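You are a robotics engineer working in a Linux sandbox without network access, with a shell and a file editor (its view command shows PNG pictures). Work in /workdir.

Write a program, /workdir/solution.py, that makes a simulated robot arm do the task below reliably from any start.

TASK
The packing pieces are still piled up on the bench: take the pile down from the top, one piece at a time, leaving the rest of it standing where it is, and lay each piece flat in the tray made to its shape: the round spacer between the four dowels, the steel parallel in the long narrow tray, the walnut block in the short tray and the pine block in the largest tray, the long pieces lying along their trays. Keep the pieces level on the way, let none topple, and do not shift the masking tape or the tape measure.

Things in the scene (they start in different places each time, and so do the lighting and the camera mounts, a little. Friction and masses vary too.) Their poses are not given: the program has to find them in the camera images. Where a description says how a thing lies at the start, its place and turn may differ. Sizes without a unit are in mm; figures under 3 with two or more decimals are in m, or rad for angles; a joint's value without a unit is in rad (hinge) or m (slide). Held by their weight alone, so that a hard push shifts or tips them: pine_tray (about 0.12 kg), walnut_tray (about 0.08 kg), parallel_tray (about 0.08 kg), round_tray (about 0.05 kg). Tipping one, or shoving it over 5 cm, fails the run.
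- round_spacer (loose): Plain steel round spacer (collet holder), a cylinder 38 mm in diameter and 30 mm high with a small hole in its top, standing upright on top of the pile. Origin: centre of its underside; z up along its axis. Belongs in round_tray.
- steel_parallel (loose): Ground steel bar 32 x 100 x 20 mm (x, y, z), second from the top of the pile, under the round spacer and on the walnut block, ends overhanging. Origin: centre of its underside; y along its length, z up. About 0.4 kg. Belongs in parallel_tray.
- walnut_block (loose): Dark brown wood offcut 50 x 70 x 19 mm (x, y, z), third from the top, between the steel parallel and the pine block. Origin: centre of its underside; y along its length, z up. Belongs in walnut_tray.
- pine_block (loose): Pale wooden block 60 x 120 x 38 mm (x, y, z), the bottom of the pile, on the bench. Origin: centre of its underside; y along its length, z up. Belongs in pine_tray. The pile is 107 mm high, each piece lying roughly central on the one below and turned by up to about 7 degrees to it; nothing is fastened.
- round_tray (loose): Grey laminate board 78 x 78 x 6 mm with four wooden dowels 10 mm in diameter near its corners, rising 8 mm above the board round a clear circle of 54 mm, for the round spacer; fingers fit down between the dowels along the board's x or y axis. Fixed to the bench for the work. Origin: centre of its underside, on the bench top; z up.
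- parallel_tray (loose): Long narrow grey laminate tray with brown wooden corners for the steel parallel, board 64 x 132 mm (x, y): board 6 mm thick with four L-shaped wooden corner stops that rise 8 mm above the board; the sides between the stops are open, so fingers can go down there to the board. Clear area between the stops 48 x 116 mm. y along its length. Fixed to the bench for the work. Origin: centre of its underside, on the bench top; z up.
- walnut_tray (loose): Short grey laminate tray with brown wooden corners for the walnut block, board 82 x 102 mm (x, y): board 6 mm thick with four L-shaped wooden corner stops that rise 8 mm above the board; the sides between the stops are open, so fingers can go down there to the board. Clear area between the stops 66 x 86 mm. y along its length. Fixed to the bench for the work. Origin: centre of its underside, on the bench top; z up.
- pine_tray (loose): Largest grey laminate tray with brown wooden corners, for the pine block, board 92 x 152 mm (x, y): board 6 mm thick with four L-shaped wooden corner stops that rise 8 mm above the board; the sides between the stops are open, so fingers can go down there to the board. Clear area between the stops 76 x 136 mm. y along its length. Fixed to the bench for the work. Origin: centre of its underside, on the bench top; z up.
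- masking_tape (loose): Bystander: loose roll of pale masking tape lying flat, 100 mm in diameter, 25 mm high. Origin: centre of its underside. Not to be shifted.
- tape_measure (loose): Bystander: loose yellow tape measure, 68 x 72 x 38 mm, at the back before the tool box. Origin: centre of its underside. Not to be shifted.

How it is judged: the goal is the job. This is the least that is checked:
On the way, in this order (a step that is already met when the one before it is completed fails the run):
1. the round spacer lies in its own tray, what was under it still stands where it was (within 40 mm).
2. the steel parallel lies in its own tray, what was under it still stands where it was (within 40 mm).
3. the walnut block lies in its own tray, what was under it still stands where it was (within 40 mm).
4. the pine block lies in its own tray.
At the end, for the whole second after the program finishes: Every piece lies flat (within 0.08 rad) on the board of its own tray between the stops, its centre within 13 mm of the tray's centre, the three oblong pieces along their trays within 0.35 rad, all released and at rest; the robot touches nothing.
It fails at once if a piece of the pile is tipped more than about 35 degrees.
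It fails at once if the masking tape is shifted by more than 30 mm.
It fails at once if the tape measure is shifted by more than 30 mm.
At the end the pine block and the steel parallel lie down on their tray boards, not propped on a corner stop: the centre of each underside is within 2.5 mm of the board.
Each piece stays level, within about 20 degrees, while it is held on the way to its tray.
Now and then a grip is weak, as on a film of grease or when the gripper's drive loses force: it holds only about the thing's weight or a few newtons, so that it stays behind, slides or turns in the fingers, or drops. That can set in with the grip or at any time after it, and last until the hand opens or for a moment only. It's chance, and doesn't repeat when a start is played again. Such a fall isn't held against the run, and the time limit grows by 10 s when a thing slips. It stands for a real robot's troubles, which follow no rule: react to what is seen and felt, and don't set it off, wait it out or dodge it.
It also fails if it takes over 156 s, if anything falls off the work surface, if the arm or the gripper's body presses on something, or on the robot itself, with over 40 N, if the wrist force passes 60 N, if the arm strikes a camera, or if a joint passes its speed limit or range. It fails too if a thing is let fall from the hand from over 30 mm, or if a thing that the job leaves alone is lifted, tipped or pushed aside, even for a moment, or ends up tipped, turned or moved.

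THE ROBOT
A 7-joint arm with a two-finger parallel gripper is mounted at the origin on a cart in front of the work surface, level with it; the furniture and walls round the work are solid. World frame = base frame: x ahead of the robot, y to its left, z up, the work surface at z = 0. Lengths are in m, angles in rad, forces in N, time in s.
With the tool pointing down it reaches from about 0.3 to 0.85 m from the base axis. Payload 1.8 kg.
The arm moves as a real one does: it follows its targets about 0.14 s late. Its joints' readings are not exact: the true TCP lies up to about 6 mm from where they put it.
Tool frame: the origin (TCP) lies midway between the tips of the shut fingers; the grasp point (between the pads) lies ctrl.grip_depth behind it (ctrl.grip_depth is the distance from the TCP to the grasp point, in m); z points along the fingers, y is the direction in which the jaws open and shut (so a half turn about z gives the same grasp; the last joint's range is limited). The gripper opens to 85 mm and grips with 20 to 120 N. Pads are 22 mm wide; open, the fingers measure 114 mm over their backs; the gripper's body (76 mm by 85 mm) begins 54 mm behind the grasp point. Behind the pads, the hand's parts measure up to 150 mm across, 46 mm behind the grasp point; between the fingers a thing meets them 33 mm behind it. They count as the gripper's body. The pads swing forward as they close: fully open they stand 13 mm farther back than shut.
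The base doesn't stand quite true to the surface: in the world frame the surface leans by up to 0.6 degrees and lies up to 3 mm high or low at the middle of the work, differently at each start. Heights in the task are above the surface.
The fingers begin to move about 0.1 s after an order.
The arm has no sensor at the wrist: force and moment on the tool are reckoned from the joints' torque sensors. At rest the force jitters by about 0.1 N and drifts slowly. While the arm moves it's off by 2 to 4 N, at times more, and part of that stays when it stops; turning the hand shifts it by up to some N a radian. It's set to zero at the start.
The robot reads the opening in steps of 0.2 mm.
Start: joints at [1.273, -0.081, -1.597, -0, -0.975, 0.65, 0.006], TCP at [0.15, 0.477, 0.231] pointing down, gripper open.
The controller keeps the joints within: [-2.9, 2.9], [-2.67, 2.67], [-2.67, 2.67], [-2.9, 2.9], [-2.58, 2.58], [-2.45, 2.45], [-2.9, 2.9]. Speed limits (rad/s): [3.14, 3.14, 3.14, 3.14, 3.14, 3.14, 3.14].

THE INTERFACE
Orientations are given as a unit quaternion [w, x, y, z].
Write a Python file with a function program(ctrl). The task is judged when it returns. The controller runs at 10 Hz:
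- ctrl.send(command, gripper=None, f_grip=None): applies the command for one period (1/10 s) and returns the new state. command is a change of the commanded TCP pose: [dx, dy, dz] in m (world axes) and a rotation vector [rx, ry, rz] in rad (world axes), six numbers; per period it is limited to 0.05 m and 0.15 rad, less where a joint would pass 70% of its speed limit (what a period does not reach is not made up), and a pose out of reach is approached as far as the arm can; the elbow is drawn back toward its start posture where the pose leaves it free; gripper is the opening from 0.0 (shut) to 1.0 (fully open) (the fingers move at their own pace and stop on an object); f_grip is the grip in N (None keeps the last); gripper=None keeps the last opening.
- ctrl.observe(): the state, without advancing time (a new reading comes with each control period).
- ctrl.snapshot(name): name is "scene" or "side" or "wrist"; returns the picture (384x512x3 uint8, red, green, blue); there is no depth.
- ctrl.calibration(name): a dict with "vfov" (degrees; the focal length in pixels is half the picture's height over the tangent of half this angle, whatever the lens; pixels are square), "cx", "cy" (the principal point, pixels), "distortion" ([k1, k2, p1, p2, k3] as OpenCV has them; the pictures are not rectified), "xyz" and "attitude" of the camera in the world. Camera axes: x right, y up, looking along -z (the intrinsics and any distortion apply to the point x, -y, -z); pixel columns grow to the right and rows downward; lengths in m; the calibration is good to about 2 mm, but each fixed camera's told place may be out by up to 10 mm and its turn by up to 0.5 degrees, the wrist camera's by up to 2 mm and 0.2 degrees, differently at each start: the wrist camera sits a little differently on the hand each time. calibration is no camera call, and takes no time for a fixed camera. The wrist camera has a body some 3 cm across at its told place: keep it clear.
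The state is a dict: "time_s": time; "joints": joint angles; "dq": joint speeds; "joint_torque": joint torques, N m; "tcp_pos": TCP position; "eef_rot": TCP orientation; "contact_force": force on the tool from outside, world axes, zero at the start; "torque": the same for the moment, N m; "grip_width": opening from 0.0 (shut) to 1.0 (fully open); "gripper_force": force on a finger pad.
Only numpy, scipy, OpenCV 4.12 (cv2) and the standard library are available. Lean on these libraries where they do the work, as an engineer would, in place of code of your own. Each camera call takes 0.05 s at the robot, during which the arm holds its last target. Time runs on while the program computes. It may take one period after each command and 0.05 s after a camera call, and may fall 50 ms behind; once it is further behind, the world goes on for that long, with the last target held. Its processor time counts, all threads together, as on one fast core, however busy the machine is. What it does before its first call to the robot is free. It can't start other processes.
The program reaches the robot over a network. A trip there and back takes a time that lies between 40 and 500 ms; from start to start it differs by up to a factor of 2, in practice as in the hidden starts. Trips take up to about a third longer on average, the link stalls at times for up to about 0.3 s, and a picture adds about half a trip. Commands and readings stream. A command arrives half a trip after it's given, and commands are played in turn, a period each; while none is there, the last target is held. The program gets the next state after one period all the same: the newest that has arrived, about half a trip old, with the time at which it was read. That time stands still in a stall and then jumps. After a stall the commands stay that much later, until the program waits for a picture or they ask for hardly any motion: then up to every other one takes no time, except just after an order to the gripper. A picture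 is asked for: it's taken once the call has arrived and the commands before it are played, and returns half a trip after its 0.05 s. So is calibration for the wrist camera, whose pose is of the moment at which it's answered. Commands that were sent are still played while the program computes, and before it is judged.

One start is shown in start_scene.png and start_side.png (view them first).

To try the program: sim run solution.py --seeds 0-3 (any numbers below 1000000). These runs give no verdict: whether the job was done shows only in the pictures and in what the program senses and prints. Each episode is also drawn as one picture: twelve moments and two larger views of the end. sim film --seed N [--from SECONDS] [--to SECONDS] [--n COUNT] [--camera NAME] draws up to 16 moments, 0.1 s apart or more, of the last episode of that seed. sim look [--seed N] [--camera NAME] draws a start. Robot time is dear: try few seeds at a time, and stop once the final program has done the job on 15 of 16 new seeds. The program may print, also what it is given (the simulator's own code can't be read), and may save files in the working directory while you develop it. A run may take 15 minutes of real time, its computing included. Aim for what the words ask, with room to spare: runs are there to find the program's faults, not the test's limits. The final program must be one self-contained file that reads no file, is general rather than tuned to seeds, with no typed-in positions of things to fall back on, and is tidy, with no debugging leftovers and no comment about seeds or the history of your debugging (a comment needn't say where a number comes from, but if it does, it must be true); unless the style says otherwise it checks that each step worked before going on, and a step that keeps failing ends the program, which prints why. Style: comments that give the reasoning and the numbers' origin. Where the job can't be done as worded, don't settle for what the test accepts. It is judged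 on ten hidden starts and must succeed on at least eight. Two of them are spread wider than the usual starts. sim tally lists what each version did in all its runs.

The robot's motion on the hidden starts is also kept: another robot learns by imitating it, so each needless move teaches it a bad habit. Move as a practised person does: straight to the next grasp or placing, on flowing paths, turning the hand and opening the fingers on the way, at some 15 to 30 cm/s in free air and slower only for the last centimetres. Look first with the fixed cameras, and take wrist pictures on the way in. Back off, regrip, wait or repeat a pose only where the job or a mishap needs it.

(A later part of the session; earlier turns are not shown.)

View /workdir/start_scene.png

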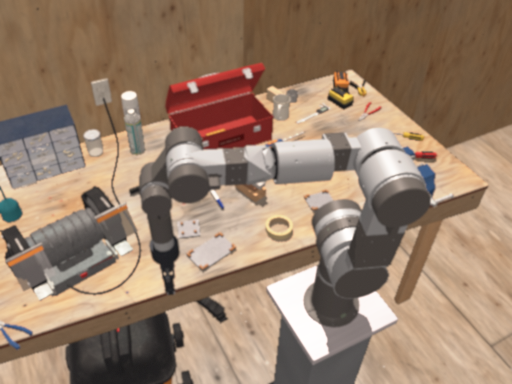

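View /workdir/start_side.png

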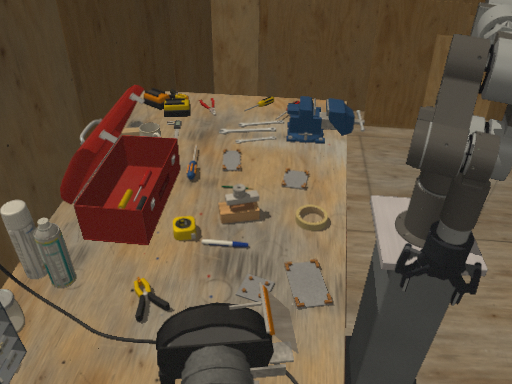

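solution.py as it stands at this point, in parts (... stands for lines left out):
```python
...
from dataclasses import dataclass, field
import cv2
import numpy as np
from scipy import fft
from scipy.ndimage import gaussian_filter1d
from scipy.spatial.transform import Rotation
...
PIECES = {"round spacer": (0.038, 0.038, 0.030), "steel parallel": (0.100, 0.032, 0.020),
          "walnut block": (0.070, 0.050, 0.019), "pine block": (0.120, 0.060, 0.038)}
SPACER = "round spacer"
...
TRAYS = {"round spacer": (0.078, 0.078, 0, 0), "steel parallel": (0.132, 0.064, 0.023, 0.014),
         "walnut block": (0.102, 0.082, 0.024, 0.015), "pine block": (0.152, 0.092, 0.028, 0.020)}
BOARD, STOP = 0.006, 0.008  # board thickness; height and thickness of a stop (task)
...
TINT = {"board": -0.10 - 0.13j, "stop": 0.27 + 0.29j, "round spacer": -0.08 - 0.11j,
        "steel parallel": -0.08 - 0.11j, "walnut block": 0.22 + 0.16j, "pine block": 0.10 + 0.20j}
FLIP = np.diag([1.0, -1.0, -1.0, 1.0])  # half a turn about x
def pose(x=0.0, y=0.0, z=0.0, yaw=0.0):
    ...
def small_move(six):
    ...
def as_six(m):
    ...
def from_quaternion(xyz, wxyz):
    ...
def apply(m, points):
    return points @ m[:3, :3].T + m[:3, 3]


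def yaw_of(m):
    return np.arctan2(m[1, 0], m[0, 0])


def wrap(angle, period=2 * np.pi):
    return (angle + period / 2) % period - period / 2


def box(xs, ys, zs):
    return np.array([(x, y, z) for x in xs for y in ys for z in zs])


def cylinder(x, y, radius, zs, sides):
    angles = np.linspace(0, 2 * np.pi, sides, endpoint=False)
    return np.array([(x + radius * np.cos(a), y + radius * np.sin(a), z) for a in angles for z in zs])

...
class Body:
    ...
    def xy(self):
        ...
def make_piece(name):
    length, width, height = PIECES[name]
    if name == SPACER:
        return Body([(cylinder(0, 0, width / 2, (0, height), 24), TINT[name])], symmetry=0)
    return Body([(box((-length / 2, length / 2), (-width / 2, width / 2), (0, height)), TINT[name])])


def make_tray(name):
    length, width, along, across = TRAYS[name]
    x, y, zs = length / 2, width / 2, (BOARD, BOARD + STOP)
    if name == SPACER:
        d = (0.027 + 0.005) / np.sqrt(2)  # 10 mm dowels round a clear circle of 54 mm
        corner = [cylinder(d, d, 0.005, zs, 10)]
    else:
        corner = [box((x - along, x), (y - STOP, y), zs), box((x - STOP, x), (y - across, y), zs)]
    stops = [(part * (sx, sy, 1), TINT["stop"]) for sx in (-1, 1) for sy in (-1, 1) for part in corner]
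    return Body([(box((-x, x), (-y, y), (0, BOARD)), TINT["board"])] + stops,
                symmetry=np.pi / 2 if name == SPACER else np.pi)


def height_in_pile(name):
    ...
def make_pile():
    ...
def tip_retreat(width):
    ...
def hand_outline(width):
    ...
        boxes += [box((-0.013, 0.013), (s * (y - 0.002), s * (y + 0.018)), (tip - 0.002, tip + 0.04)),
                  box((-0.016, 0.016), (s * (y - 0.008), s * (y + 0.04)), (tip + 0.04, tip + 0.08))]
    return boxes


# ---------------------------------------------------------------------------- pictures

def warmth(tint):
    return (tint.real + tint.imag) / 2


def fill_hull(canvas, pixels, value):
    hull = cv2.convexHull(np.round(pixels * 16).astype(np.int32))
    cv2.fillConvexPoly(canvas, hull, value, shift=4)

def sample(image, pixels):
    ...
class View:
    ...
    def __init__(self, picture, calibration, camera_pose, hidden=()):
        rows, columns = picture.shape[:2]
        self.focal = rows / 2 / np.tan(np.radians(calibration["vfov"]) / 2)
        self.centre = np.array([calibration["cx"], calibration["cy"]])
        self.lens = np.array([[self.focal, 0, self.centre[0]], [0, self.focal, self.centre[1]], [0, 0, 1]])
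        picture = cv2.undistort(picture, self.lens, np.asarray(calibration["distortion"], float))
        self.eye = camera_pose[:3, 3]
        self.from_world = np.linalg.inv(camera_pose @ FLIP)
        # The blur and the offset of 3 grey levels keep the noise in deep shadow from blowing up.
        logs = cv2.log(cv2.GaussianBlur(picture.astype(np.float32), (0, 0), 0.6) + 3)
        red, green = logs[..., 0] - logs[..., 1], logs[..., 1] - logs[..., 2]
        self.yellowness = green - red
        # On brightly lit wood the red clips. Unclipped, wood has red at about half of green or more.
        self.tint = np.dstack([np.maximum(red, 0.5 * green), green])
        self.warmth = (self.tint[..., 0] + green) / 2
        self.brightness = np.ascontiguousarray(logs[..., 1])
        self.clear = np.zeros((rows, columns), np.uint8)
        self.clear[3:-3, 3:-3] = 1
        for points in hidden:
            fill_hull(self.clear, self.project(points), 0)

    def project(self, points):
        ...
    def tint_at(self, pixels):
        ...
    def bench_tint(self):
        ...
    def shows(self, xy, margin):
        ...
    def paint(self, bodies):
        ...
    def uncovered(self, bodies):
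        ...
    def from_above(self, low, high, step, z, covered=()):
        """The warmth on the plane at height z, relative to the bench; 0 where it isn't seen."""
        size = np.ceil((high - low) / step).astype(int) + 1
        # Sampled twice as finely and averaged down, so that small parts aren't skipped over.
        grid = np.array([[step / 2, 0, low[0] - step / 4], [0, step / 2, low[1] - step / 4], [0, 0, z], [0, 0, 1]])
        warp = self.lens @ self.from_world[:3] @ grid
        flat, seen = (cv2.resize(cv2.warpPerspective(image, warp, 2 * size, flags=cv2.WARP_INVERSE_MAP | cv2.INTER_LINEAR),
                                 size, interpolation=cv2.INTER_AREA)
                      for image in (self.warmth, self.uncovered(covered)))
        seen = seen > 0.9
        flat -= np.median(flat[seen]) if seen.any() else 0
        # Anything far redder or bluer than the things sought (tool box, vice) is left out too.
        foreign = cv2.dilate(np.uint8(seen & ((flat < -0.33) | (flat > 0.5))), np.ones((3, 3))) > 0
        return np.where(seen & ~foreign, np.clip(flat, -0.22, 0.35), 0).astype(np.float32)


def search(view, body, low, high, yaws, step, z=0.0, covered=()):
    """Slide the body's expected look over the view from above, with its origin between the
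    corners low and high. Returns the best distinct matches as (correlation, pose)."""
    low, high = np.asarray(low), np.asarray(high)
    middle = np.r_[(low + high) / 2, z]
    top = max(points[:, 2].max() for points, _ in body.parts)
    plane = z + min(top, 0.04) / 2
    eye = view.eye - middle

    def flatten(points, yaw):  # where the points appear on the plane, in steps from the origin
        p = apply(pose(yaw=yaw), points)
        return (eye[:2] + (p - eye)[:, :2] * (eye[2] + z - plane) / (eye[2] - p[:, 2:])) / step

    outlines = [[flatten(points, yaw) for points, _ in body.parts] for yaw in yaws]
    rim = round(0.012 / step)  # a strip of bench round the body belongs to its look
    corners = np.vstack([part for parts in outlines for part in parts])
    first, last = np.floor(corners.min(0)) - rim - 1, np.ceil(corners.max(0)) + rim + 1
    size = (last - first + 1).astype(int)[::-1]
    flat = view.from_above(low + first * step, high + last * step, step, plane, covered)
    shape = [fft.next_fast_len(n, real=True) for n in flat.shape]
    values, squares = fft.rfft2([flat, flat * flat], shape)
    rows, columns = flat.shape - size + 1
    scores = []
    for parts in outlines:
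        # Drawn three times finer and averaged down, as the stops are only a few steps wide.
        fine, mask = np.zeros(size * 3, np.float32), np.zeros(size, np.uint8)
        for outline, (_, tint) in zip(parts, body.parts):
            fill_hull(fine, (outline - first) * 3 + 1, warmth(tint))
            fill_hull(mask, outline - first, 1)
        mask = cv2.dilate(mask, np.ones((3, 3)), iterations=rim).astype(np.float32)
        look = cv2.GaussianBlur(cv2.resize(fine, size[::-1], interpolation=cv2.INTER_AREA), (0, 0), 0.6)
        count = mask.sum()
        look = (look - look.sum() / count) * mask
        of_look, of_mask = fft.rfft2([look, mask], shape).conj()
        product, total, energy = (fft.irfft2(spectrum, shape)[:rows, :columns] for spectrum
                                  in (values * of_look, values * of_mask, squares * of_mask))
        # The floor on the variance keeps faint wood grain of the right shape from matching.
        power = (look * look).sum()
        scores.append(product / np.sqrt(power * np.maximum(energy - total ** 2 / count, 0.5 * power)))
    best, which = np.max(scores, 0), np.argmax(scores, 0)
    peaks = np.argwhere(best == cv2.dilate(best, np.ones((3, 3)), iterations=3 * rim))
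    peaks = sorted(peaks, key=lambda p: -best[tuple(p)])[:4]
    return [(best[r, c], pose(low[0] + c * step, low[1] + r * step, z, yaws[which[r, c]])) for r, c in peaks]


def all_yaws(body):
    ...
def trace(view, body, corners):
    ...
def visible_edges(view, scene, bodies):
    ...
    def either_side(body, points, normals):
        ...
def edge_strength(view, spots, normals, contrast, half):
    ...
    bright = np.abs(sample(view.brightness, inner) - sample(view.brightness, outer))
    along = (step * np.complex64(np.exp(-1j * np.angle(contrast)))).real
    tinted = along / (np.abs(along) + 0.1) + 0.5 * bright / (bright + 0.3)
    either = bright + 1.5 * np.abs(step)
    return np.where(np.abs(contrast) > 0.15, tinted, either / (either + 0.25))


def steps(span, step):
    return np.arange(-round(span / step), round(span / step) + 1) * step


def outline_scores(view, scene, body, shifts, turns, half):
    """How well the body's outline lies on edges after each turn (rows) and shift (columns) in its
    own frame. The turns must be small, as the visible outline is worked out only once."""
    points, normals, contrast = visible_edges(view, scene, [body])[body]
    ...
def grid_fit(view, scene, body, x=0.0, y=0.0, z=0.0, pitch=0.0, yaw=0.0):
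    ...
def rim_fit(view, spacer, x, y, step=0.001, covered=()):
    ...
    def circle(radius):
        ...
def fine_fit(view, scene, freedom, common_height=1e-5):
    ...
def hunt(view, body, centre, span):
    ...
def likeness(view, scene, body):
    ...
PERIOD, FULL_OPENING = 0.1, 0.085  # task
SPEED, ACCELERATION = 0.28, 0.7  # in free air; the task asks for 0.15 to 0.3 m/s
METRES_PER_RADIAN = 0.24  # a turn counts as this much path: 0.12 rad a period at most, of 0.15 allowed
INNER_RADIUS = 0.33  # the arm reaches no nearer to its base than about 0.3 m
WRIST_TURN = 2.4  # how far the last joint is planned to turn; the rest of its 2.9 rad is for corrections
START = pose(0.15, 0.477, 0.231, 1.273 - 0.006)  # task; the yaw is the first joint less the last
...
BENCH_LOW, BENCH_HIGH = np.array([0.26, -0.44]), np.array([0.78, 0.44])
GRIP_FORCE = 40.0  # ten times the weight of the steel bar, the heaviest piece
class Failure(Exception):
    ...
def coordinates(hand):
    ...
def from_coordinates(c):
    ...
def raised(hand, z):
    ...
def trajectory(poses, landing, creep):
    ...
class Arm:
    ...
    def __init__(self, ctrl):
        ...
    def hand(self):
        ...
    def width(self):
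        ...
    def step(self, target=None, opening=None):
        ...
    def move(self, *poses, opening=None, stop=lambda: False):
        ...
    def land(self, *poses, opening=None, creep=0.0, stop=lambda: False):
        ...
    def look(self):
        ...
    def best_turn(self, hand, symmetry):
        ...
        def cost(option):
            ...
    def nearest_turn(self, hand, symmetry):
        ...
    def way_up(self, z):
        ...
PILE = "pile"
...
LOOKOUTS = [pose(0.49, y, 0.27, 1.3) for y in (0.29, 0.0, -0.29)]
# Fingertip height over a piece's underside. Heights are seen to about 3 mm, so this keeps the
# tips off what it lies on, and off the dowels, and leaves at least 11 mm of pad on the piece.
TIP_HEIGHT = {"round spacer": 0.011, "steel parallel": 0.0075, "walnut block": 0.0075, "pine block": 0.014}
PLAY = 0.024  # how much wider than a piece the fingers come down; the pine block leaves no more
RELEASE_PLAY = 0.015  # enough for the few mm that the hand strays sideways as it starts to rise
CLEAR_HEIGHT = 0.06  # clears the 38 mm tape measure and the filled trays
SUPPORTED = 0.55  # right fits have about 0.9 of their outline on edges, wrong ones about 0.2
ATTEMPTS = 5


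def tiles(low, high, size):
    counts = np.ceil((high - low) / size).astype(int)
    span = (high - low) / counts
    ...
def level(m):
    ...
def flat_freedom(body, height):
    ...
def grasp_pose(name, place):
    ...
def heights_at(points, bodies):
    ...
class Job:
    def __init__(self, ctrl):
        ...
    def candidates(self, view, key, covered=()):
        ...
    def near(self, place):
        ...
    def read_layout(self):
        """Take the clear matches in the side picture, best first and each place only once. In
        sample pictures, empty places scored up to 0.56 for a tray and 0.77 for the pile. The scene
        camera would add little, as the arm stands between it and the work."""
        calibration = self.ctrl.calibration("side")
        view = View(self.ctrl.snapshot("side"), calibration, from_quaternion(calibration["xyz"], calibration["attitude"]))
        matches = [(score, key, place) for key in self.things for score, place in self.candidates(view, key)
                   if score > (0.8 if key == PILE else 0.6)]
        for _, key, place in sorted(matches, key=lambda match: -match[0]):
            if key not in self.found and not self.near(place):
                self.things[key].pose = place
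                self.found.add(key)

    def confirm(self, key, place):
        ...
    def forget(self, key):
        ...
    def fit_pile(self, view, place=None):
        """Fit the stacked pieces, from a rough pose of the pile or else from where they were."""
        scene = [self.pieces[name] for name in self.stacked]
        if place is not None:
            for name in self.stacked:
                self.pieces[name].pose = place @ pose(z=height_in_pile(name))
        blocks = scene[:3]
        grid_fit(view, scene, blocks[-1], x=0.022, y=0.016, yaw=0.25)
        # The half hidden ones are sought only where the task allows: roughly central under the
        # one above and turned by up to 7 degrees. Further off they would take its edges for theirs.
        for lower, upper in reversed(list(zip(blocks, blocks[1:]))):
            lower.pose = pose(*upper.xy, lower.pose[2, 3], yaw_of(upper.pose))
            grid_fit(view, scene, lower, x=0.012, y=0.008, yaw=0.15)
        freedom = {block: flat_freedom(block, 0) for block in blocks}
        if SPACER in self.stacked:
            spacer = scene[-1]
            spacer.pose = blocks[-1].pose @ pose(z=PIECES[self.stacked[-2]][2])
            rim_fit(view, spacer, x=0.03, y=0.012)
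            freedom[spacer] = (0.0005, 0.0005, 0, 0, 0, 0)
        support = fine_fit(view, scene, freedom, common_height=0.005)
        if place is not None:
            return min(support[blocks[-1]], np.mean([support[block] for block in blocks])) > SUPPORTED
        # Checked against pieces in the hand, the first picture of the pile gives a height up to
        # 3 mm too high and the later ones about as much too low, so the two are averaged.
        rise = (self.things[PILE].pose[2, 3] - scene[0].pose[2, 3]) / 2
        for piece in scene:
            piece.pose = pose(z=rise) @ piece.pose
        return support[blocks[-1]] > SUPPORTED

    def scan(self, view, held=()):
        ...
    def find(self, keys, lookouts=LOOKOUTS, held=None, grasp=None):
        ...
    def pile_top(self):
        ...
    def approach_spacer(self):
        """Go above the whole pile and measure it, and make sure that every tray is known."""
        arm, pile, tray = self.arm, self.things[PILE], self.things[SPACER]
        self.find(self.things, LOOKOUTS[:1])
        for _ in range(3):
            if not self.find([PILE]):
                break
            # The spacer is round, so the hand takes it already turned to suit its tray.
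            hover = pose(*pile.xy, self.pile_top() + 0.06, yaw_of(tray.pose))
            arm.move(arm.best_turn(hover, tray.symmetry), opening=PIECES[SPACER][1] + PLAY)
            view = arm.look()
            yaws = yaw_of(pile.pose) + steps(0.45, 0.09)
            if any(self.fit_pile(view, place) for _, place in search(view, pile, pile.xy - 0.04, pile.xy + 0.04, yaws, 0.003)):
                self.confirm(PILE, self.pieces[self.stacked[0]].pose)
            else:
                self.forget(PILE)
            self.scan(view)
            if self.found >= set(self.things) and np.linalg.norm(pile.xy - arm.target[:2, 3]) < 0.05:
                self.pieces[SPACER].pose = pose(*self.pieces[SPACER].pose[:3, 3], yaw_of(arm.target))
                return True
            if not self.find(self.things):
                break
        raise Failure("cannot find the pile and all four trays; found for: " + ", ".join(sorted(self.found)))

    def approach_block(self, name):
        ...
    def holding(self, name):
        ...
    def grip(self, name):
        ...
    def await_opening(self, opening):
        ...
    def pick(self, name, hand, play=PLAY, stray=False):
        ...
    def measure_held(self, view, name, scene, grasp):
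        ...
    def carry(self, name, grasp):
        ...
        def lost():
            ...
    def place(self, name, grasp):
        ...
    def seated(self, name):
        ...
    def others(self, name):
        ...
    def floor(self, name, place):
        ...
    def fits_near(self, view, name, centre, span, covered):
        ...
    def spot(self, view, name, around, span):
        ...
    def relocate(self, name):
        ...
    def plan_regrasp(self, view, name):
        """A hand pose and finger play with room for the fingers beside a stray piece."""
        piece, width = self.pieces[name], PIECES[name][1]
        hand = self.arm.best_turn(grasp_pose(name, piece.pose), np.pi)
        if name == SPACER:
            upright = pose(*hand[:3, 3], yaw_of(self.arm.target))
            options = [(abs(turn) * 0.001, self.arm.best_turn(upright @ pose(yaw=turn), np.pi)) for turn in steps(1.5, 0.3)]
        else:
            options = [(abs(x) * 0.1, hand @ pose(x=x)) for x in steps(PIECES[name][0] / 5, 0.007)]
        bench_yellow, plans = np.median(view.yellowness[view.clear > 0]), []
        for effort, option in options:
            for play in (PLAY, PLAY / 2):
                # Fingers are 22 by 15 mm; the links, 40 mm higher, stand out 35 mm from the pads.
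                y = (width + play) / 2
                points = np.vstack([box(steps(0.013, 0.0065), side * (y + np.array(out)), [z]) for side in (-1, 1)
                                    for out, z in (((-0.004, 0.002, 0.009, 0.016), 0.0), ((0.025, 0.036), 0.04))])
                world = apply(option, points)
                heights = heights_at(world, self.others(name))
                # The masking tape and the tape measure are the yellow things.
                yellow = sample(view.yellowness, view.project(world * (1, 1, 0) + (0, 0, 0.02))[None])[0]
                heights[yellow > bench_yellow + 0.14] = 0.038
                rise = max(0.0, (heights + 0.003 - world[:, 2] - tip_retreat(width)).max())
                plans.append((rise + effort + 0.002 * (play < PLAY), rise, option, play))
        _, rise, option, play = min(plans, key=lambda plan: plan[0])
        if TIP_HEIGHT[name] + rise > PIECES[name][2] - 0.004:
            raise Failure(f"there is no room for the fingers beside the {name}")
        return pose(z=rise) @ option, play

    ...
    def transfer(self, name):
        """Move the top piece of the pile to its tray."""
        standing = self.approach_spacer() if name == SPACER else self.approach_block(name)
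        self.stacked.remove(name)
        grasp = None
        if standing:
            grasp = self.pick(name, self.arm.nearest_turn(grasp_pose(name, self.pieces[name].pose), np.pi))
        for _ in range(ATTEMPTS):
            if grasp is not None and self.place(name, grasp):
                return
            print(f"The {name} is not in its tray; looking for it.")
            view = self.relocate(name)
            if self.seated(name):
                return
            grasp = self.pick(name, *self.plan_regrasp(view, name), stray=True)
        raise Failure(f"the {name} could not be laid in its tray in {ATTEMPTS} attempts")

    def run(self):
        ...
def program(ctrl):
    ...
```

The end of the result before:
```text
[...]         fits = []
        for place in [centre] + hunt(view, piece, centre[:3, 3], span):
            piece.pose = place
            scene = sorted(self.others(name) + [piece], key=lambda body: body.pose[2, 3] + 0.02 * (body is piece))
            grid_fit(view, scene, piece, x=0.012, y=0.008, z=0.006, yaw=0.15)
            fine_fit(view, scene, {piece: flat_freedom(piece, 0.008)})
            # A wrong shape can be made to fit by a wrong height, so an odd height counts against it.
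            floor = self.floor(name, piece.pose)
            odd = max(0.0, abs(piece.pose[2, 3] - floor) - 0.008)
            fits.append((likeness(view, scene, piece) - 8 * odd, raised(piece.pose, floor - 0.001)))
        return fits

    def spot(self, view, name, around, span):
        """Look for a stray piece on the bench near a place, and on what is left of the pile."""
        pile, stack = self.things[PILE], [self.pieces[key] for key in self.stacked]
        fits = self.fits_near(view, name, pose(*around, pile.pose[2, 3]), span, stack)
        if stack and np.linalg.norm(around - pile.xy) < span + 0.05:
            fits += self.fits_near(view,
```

```bash
cd /workdir; python3 - <<'E'
def rep(a,b):
    global s
    assert s.count(a)==1,a
    s=s.replace(a,b)
s=open('see.py').read()
rep("""def wrap(angle, period=2 * np.pi):
    return (angle + period / 2) % period - period / 2""","""def wrap(angle):
    return (angle + np.pi) % (2 * np.pi) - np.pi""")
rep("yaws, step, z=0.0, covered=()):","yaws, step, covered=()):")
rep("""    low, high = np.asarray(low), np.asarray(high)
    middle = np.r_[(low + high) / 2, z]
""","")
rep("""    plane = z + min(top, 0.04) / 2
    eye = view.eye - middle
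""","""    plane = min(top, 0.04) / 2
    eye = view.eye - np.r_[(low + high) / 2, 0]
""")
rep("(eye[2] + z - plane)","(eye[2] - plane)")
rep("low[1] + r * step, z, yaws","low[1] + r * step, 0, yaws")
rep("""        flat, seen = (cv2.resize(cv2.warpPerspective(image, warp, 2 * size, flags=cv2.WARP_INVERSE_MAP | cv2.INTER_LINEAR),
                                 size, interpolation=cv2.INTER_AREA)
""","""        flags = cv2.WARP_INVERSE_MAP | cv2.INTER_LINEAR
        flat, seen = (cv2.resize(cv2.warpPerspective(image, warp, 2 * size, flags=flags), size,
                                 interpolation=cv2.INTER_AREA)
""")
rep("        # On brightly lit wood the red clips. Unclipped, wood has red at about half of green or more.\n",
    "        # On brightly lit wood the red channel clips. Where it doesn't, the first ratio is at least\n        # about half the second, so that serves as its lower bound.\n")
rep("def box(xs, ys, zs):\n","def box(xs, ys, zs):\n    \"\"\"Every combination: the corners of a box, or the points of a grid.\"\"\"\n")
rep("def warmth(tint):\n","def warmth(tint):\n    \"\"\"One number that runs from grey to wood brown.\"\"\"\n")
rep("def steps(span, step):\n","def steps(span, step):\n    \"\"\"From about -span to span, through 0.\"\"\"\n")
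open('see.py','w').write(s)
s=open('act.py').read()
rep("""        \"\"\"Take the clear matches in the side picture, best first and each place only once. In
        sample pictures, empty places scored up to 0.56 for a tray and 0.77 for the pile. The scene
        camera would add little, as the arm stands between it and the work.\"\"\"
""","""        \"\"\"Take the clear matches in the side picture, best first and each place only once. In
        sample pictures, trays in full view scored from 0.63 and the pile from 0.84. The scene
        camera would add little, as the arm stands between it and the work.\"\"\"
""")
rep("""        view = View(self.ctrl.snapshot("side"), calibration, from_quaternion(calibration["xyz"], calibration["attitude"]))
""","""        camera = from_quaternion(calibration["xyz"], calibration["attitude"])
        view = View(self.ctrl.snapshot("side"), calibration, camera)
""")
rep("""            if any(self.fit_pile(view, place) for _, place in search(view, pile, pile.xy - 0.04, pile.xy + 0.04, yaws, 0.003)):
""","""            matches = search(view, pile, pile.xy - 0.04, pile.xy + 0.04, yaws, 0.003)
            if any(self.fit_pile(view, place) for _, place in matches):
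""")
rep("""            options = [(abs(turn) * 0.001, self.arm.best_turn(upright @ pose(yaw=turn), np.pi)) for turn in steps(1.5, 0.3)]
""","""            options = [(abs(turn) * 0.001, self.arm.best_turn(upright @ pose(yaw=turn), np.pi))
                       for turn in steps(1.5, 0.3)]
""")
rep("""        # Checked against pieces in the hand, the first picture of the pile gives a height up to
        # 3 mm too high and the later ones about as much too low, so the two are averaged.""","""        # Checked against pieces in the hand, the first picture of the pile can give a height a few
        # mm too high, and the later ones too low, so the two are averaged.""")
rep("wrong ones about 0.2","wrong ones 0.1 to 0.5")
rep("""        \"\"\"Go above the whole pile and measure it, and make sure that every tray is known.\"\"\"""","""        \"\"\"Go above the whole pile and measure it, and make sure that every tray is known.\"\"\"""")
rep("""                self.pieces[SPACER].pose = pose(*self.pieces[SPACER].pose[:3, 3], yaw_of(arm.target))
                return True
""","""                self.pieces[SPACER].pose = pose(*self.pieces[SPACER].pose[:3, 3], yaw_of(arm.target))
                return
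""")
rep("""        standing = self.approach_spacer() if name == SPACER else self.approach_block(name)
""","""        if name == SPACER:
            self.approach_spacer()
        standing = name == SPACER or self.approach_block(name)
""")
rep("""        \"\"\"A hand pose and finger play with room for the fingers beside a stray piece.\"\"\"""","""        \"\"\"A hand pose and finger play with room for the fingers beside a stray piece: the one that
        must be raised least, with a slight preference for a central grip and for little turning.\"\"\"""")
open('act.py','w').write(s)
E
cat see.py act.py | grep -v '#DEV' > solution.py; awk 'length>120{print FNR": "length}' solution.py; tail -85 solution.py; sim run solution.py --seeds 100-107
```

```text
        pile, stack = self.things[PILE], [self.pieces[key] for key in self.stacked]
        fits = self.fits_near(view, name, pose(*around, pile.pose[2, 3]), span, stack)
        if stack and np.linalg.norm(around - pile.xy) < span + 0.05:
            fits += self.fits_near(view, name, stack[-1].pose @ pose(z=PIECES[self.stacked[-1]][2]), 0.04, [])
        score, self.pieces[name].pose = max(fits, key=lambda fit: fit[0])
        return score > 0.5

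    def relocate(self, name):
        """Go above where the piece was last known and find it. Returns the picture."""
        arm, last = self.arm, self.pieces[name].pose
        around = last[:2, 3]
        for z, span in ((0.17, 0.105), (0.3, 0.175)):
            hover = arm.best_turn(pose(*around, z, yaw_of(last)), np.pi)
            arm.move(*arm.way_up(max(CLEAR_HEIGHT, self.pile_top()) + 0.05), hover, opening=FULL_OPENING)
            view = arm.look()
            if self.spot(view, name, around, span):
                return view
        raise Failure(f"the {name} is not to be seen lying flat near where it was lost")

    def plan_regrasp(self, view, name):
        """A hand pose and finger play with room for the fingers beside a stray piece: the one that
        must be raised least, with a slight preference for a central grip and for little turning."""
        piece, width = self.pieces[name], PIECES[name][1]
        hand = self.arm.best_turn(grasp_pose(name, piece.pose), np.pi)
        if name == SPACER:
            upright = pose(*hand[:3, 3], yaw_of(self.arm.target))
            options = [(abs(turn) * 0.001, self.arm.best_turn(upright @ pose(yaw=turn), np.pi))
                       for turn in steps(1.5, 0.3)]
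        else:
            options = [(abs(x) * 0.1, hand @ pose(x=x)) for x in steps(PIECES[name][0] / 5, 0.007)]
        bench_yellow, plans = np.median(view.yellowness[view.clear > 0]), []
        for effort, option in options:
            for play in (PLAY, PLAY / 2):
                # Fingers are 22 by 15 mm; the links, 40 mm higher, stand out 35 mm from the pads.
                y = (width + play) / 2
                points = np.vstack([box(steps(0.013, 0.0065), side * (y + np.array(out)), [z]) for side in (-1, 1)
                                    for out, z in (((-0.004, 0.002, 0.009, 0.016), 0.0), ((0.025, 0.036), 0.04))])
                world = apply(option, points)
                heights = heights_at(world, self.others(name))
                # The masking tape and the tape measure are the yellow things.
                yellow = sample(view.yellowness, view.project(world * (1, 1, 0) + (0, 0, 0.02))[None])[0]
                heights[yellow > bench_yellow + 0.14] = 0.038
                rise = max(0.0, (heights + 0.003 - world[:, 2] - tip_retreat(width)).max())
                plans.append((rise + effort + 0.002 * (play < PLAY), rise, option, play))
        _, rise, option, play = min(plans, key=lambda plan: plan[0])
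        if TIP_HEIGHT[name] + rise > PIECES[name][2] - 0.004:
            raise Failure(f"there is no room for the fingers beside the {name}")
        return pose(z=rise) @ option, play

    # -- the whole job

    def transfer(self, name):
        """Move the top piece of the pile to its tray."""
        if name == SPACER:
            self.approach_spacer()
        standing = name == SPACER or self.approach_block(name)
        self.stacked.remove(name)
        grasp = None
        if standing:
            grasp = self.pick(name, self.arm.nearest_turn(grasp_pose(name, self.pieces[name].pose), np.pi))
        for _ in range(ATTEMPTS):
            if grasp is not None and self.place(name, grasp):
                return
            print(f"The {name} is not in its tray; looking for it.")
            view = self.relocate(name)
            if self.seated(name):
                return
            grasp = self.pick(name, *self.plan_regrasp(view, name), stray=True)
        raise Failure(f"the {name} could not be laid in its tray in {ATTEMPTS} attempts")

    def run(self):
        for name in PIECES:
            self.transfer(name)
            offset = np.linalg.norm(self.pieces[name].xy - self.things[name].xy)
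            print(f"The {name} lies in its tray, {offset * 1000:.0f} mm off centre.")
        self.arm.move(raised(self.arm.target, 0.09))


def program(ctrl):
    try:
        Job(ctrl).run()
    except Failure as failure:
        print("Stopped:", failure)
    else:
        print("Done.")
seed 100: ran (43.83 s, 0.58 s of it while the program computed)
  peaks (forces smoothed over 0.04 s; joint_speed as a share of its limit): {'wrist_N': 9.12, 'joint_speed': 0.39}
  printed:
    The round spacer lies in its tray, 1 mm off centre.
    The steel parallel lies in its tray, 1 mm off centre.
    The walnut block lies in its tray, 1 mm off centre.
    The pine block lies in its tray, 3 mm off centre.
    Done.
seed 101: ran (46.37 s, 1.18 s of it while the program computed)
  peaks (forces smoothed over 0.04 s; joint_speed as a share of its limit): {'wrist_N': 8.14, 'joint_speed': 0.23}
  printed:
    The round spacer lies in its tray, 1 mm off centre.
    The steel parallel lies in its tray, 1 mm off centre.
    The walnut block lies in its tray, 1 mm off centre.
    The pine block lies in its tray, 1 mm off centre.
    Done.
seed 102: ran (47.88 s, 1.61 s of it while the program computed)
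  peaks (forces smoothed over 0.04 s; joint_speed as a share of its limit): {'wrist_N': 7.97, 'joint_speed': 0.32}
  printed:
    The round spacer lies in its tray, 1 mm off centre.
    The steel parallel lies in its tray, 0 mm off centre.
    The walnut block lies in its tray, 2 mm off centre.
    The pine block lies in its tray, 1 mm off centre.
    Done.
seed 103: ran (50.49 s, 0.74 s of it while the program computed)
  peaks (forces smoothed over 0.04 s; joint_speed as a share of its limit): {'wrist_N': 8.38, 'joint_speed': 0.19}
  printed:
    The round spacer lies in its tray, 1 mm off centre.
    The steel parallel lies in its tray, 0 mm off centre.
    The walnut block lies in its tray, 1 mm off centre.
    The pine block lies in its tray, 1 mm off centre.
    Done.
seed 104: ran (52.06 s, 1.68 s of it while the program computed)
  peaks (forces smoothed over 0.04 s; joint_speed as a share of its limit): {'wrist_N': 40.63, 'joint_speed': 0.46}
  printed:
    The round spacer lies in its tray, 4 mm off centre.
    The steel parallel lies in its tray, 1 mm off centre.
    The walnut block is not in its tray; looking for it.
    The walnut block lies in its tray, 1 mm off centre.
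    The pine block lies in its tray, 1 mm off centre.
    Done.
seed 105: ran (47.85 s, 1.52 s of it while the program computed)
  peaks (forces smoothed over 0.04 s; joint_speed as a share of its limit): {'wrist_N': 42.69, 'joint_speed': 0.23}
  printed:
    The round spacer lies in its tray, 1 mm off centre.
    The steel parallel lies in its tray, 7 mm off centre.
    The walnut block lies in its tray, 0 mm off centre.
    The pine block lies in its tray, 1 mm off centre.
    Done.
seed 106: ran (43.61 s, 0.47 s of it while the program computed)
  peaks (forces smoothed over 0.04 s; joint_speed as a share of its limit): {'wrist_N': 7.74, 'joint_speed': 0.26}
  printed:
    The round spacer lies in its tray, 1 mm off centre.
    The steel parallel lies in its tray, 1 mm off centre.
    The walnut block lies in its tray, 1 mm off centre.
    The pine block lies in its tray, 1 mm off centre.
    Done.
seed 107: ran (48.79 s, 0.89 s of it while the program computed)
  peaks (forces smoothed over 0.04 s; joint_speed as a share of its limit): {'wrist_N': 8.7, 'joint_speed': 0.33}
  printed:
    The round spacer lies in its tray, 2 mm off centre.
    The steel parallel lies in its tray, 1 mm off centre.
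    The walnut block lies in its tray, 1 mm off centre.
    The pine block lies in its tray, 1 mm off centre.
    Done.
seed 100 drawn, picture: /workdir/pics/film_59_100.png
seed 101 drawn, picture: /workdir/pics/film_59_101.png
seed 102 drawn, picture: /workdir/pics/film_59_102.png
seed 103 drawn, picture: /workdir/pics/film_59_103.png
seed 104 drawn, picture: /workdir/pics/film_59_104.png
seed 105 drawn, picture: /workdir/pics/film_59_105.png
seed 106 drawn, picture: /workdir/pics/film_59_106.png
seed 107 drawn, picture: /workdir/pics/film_59_107.png
8 run
```

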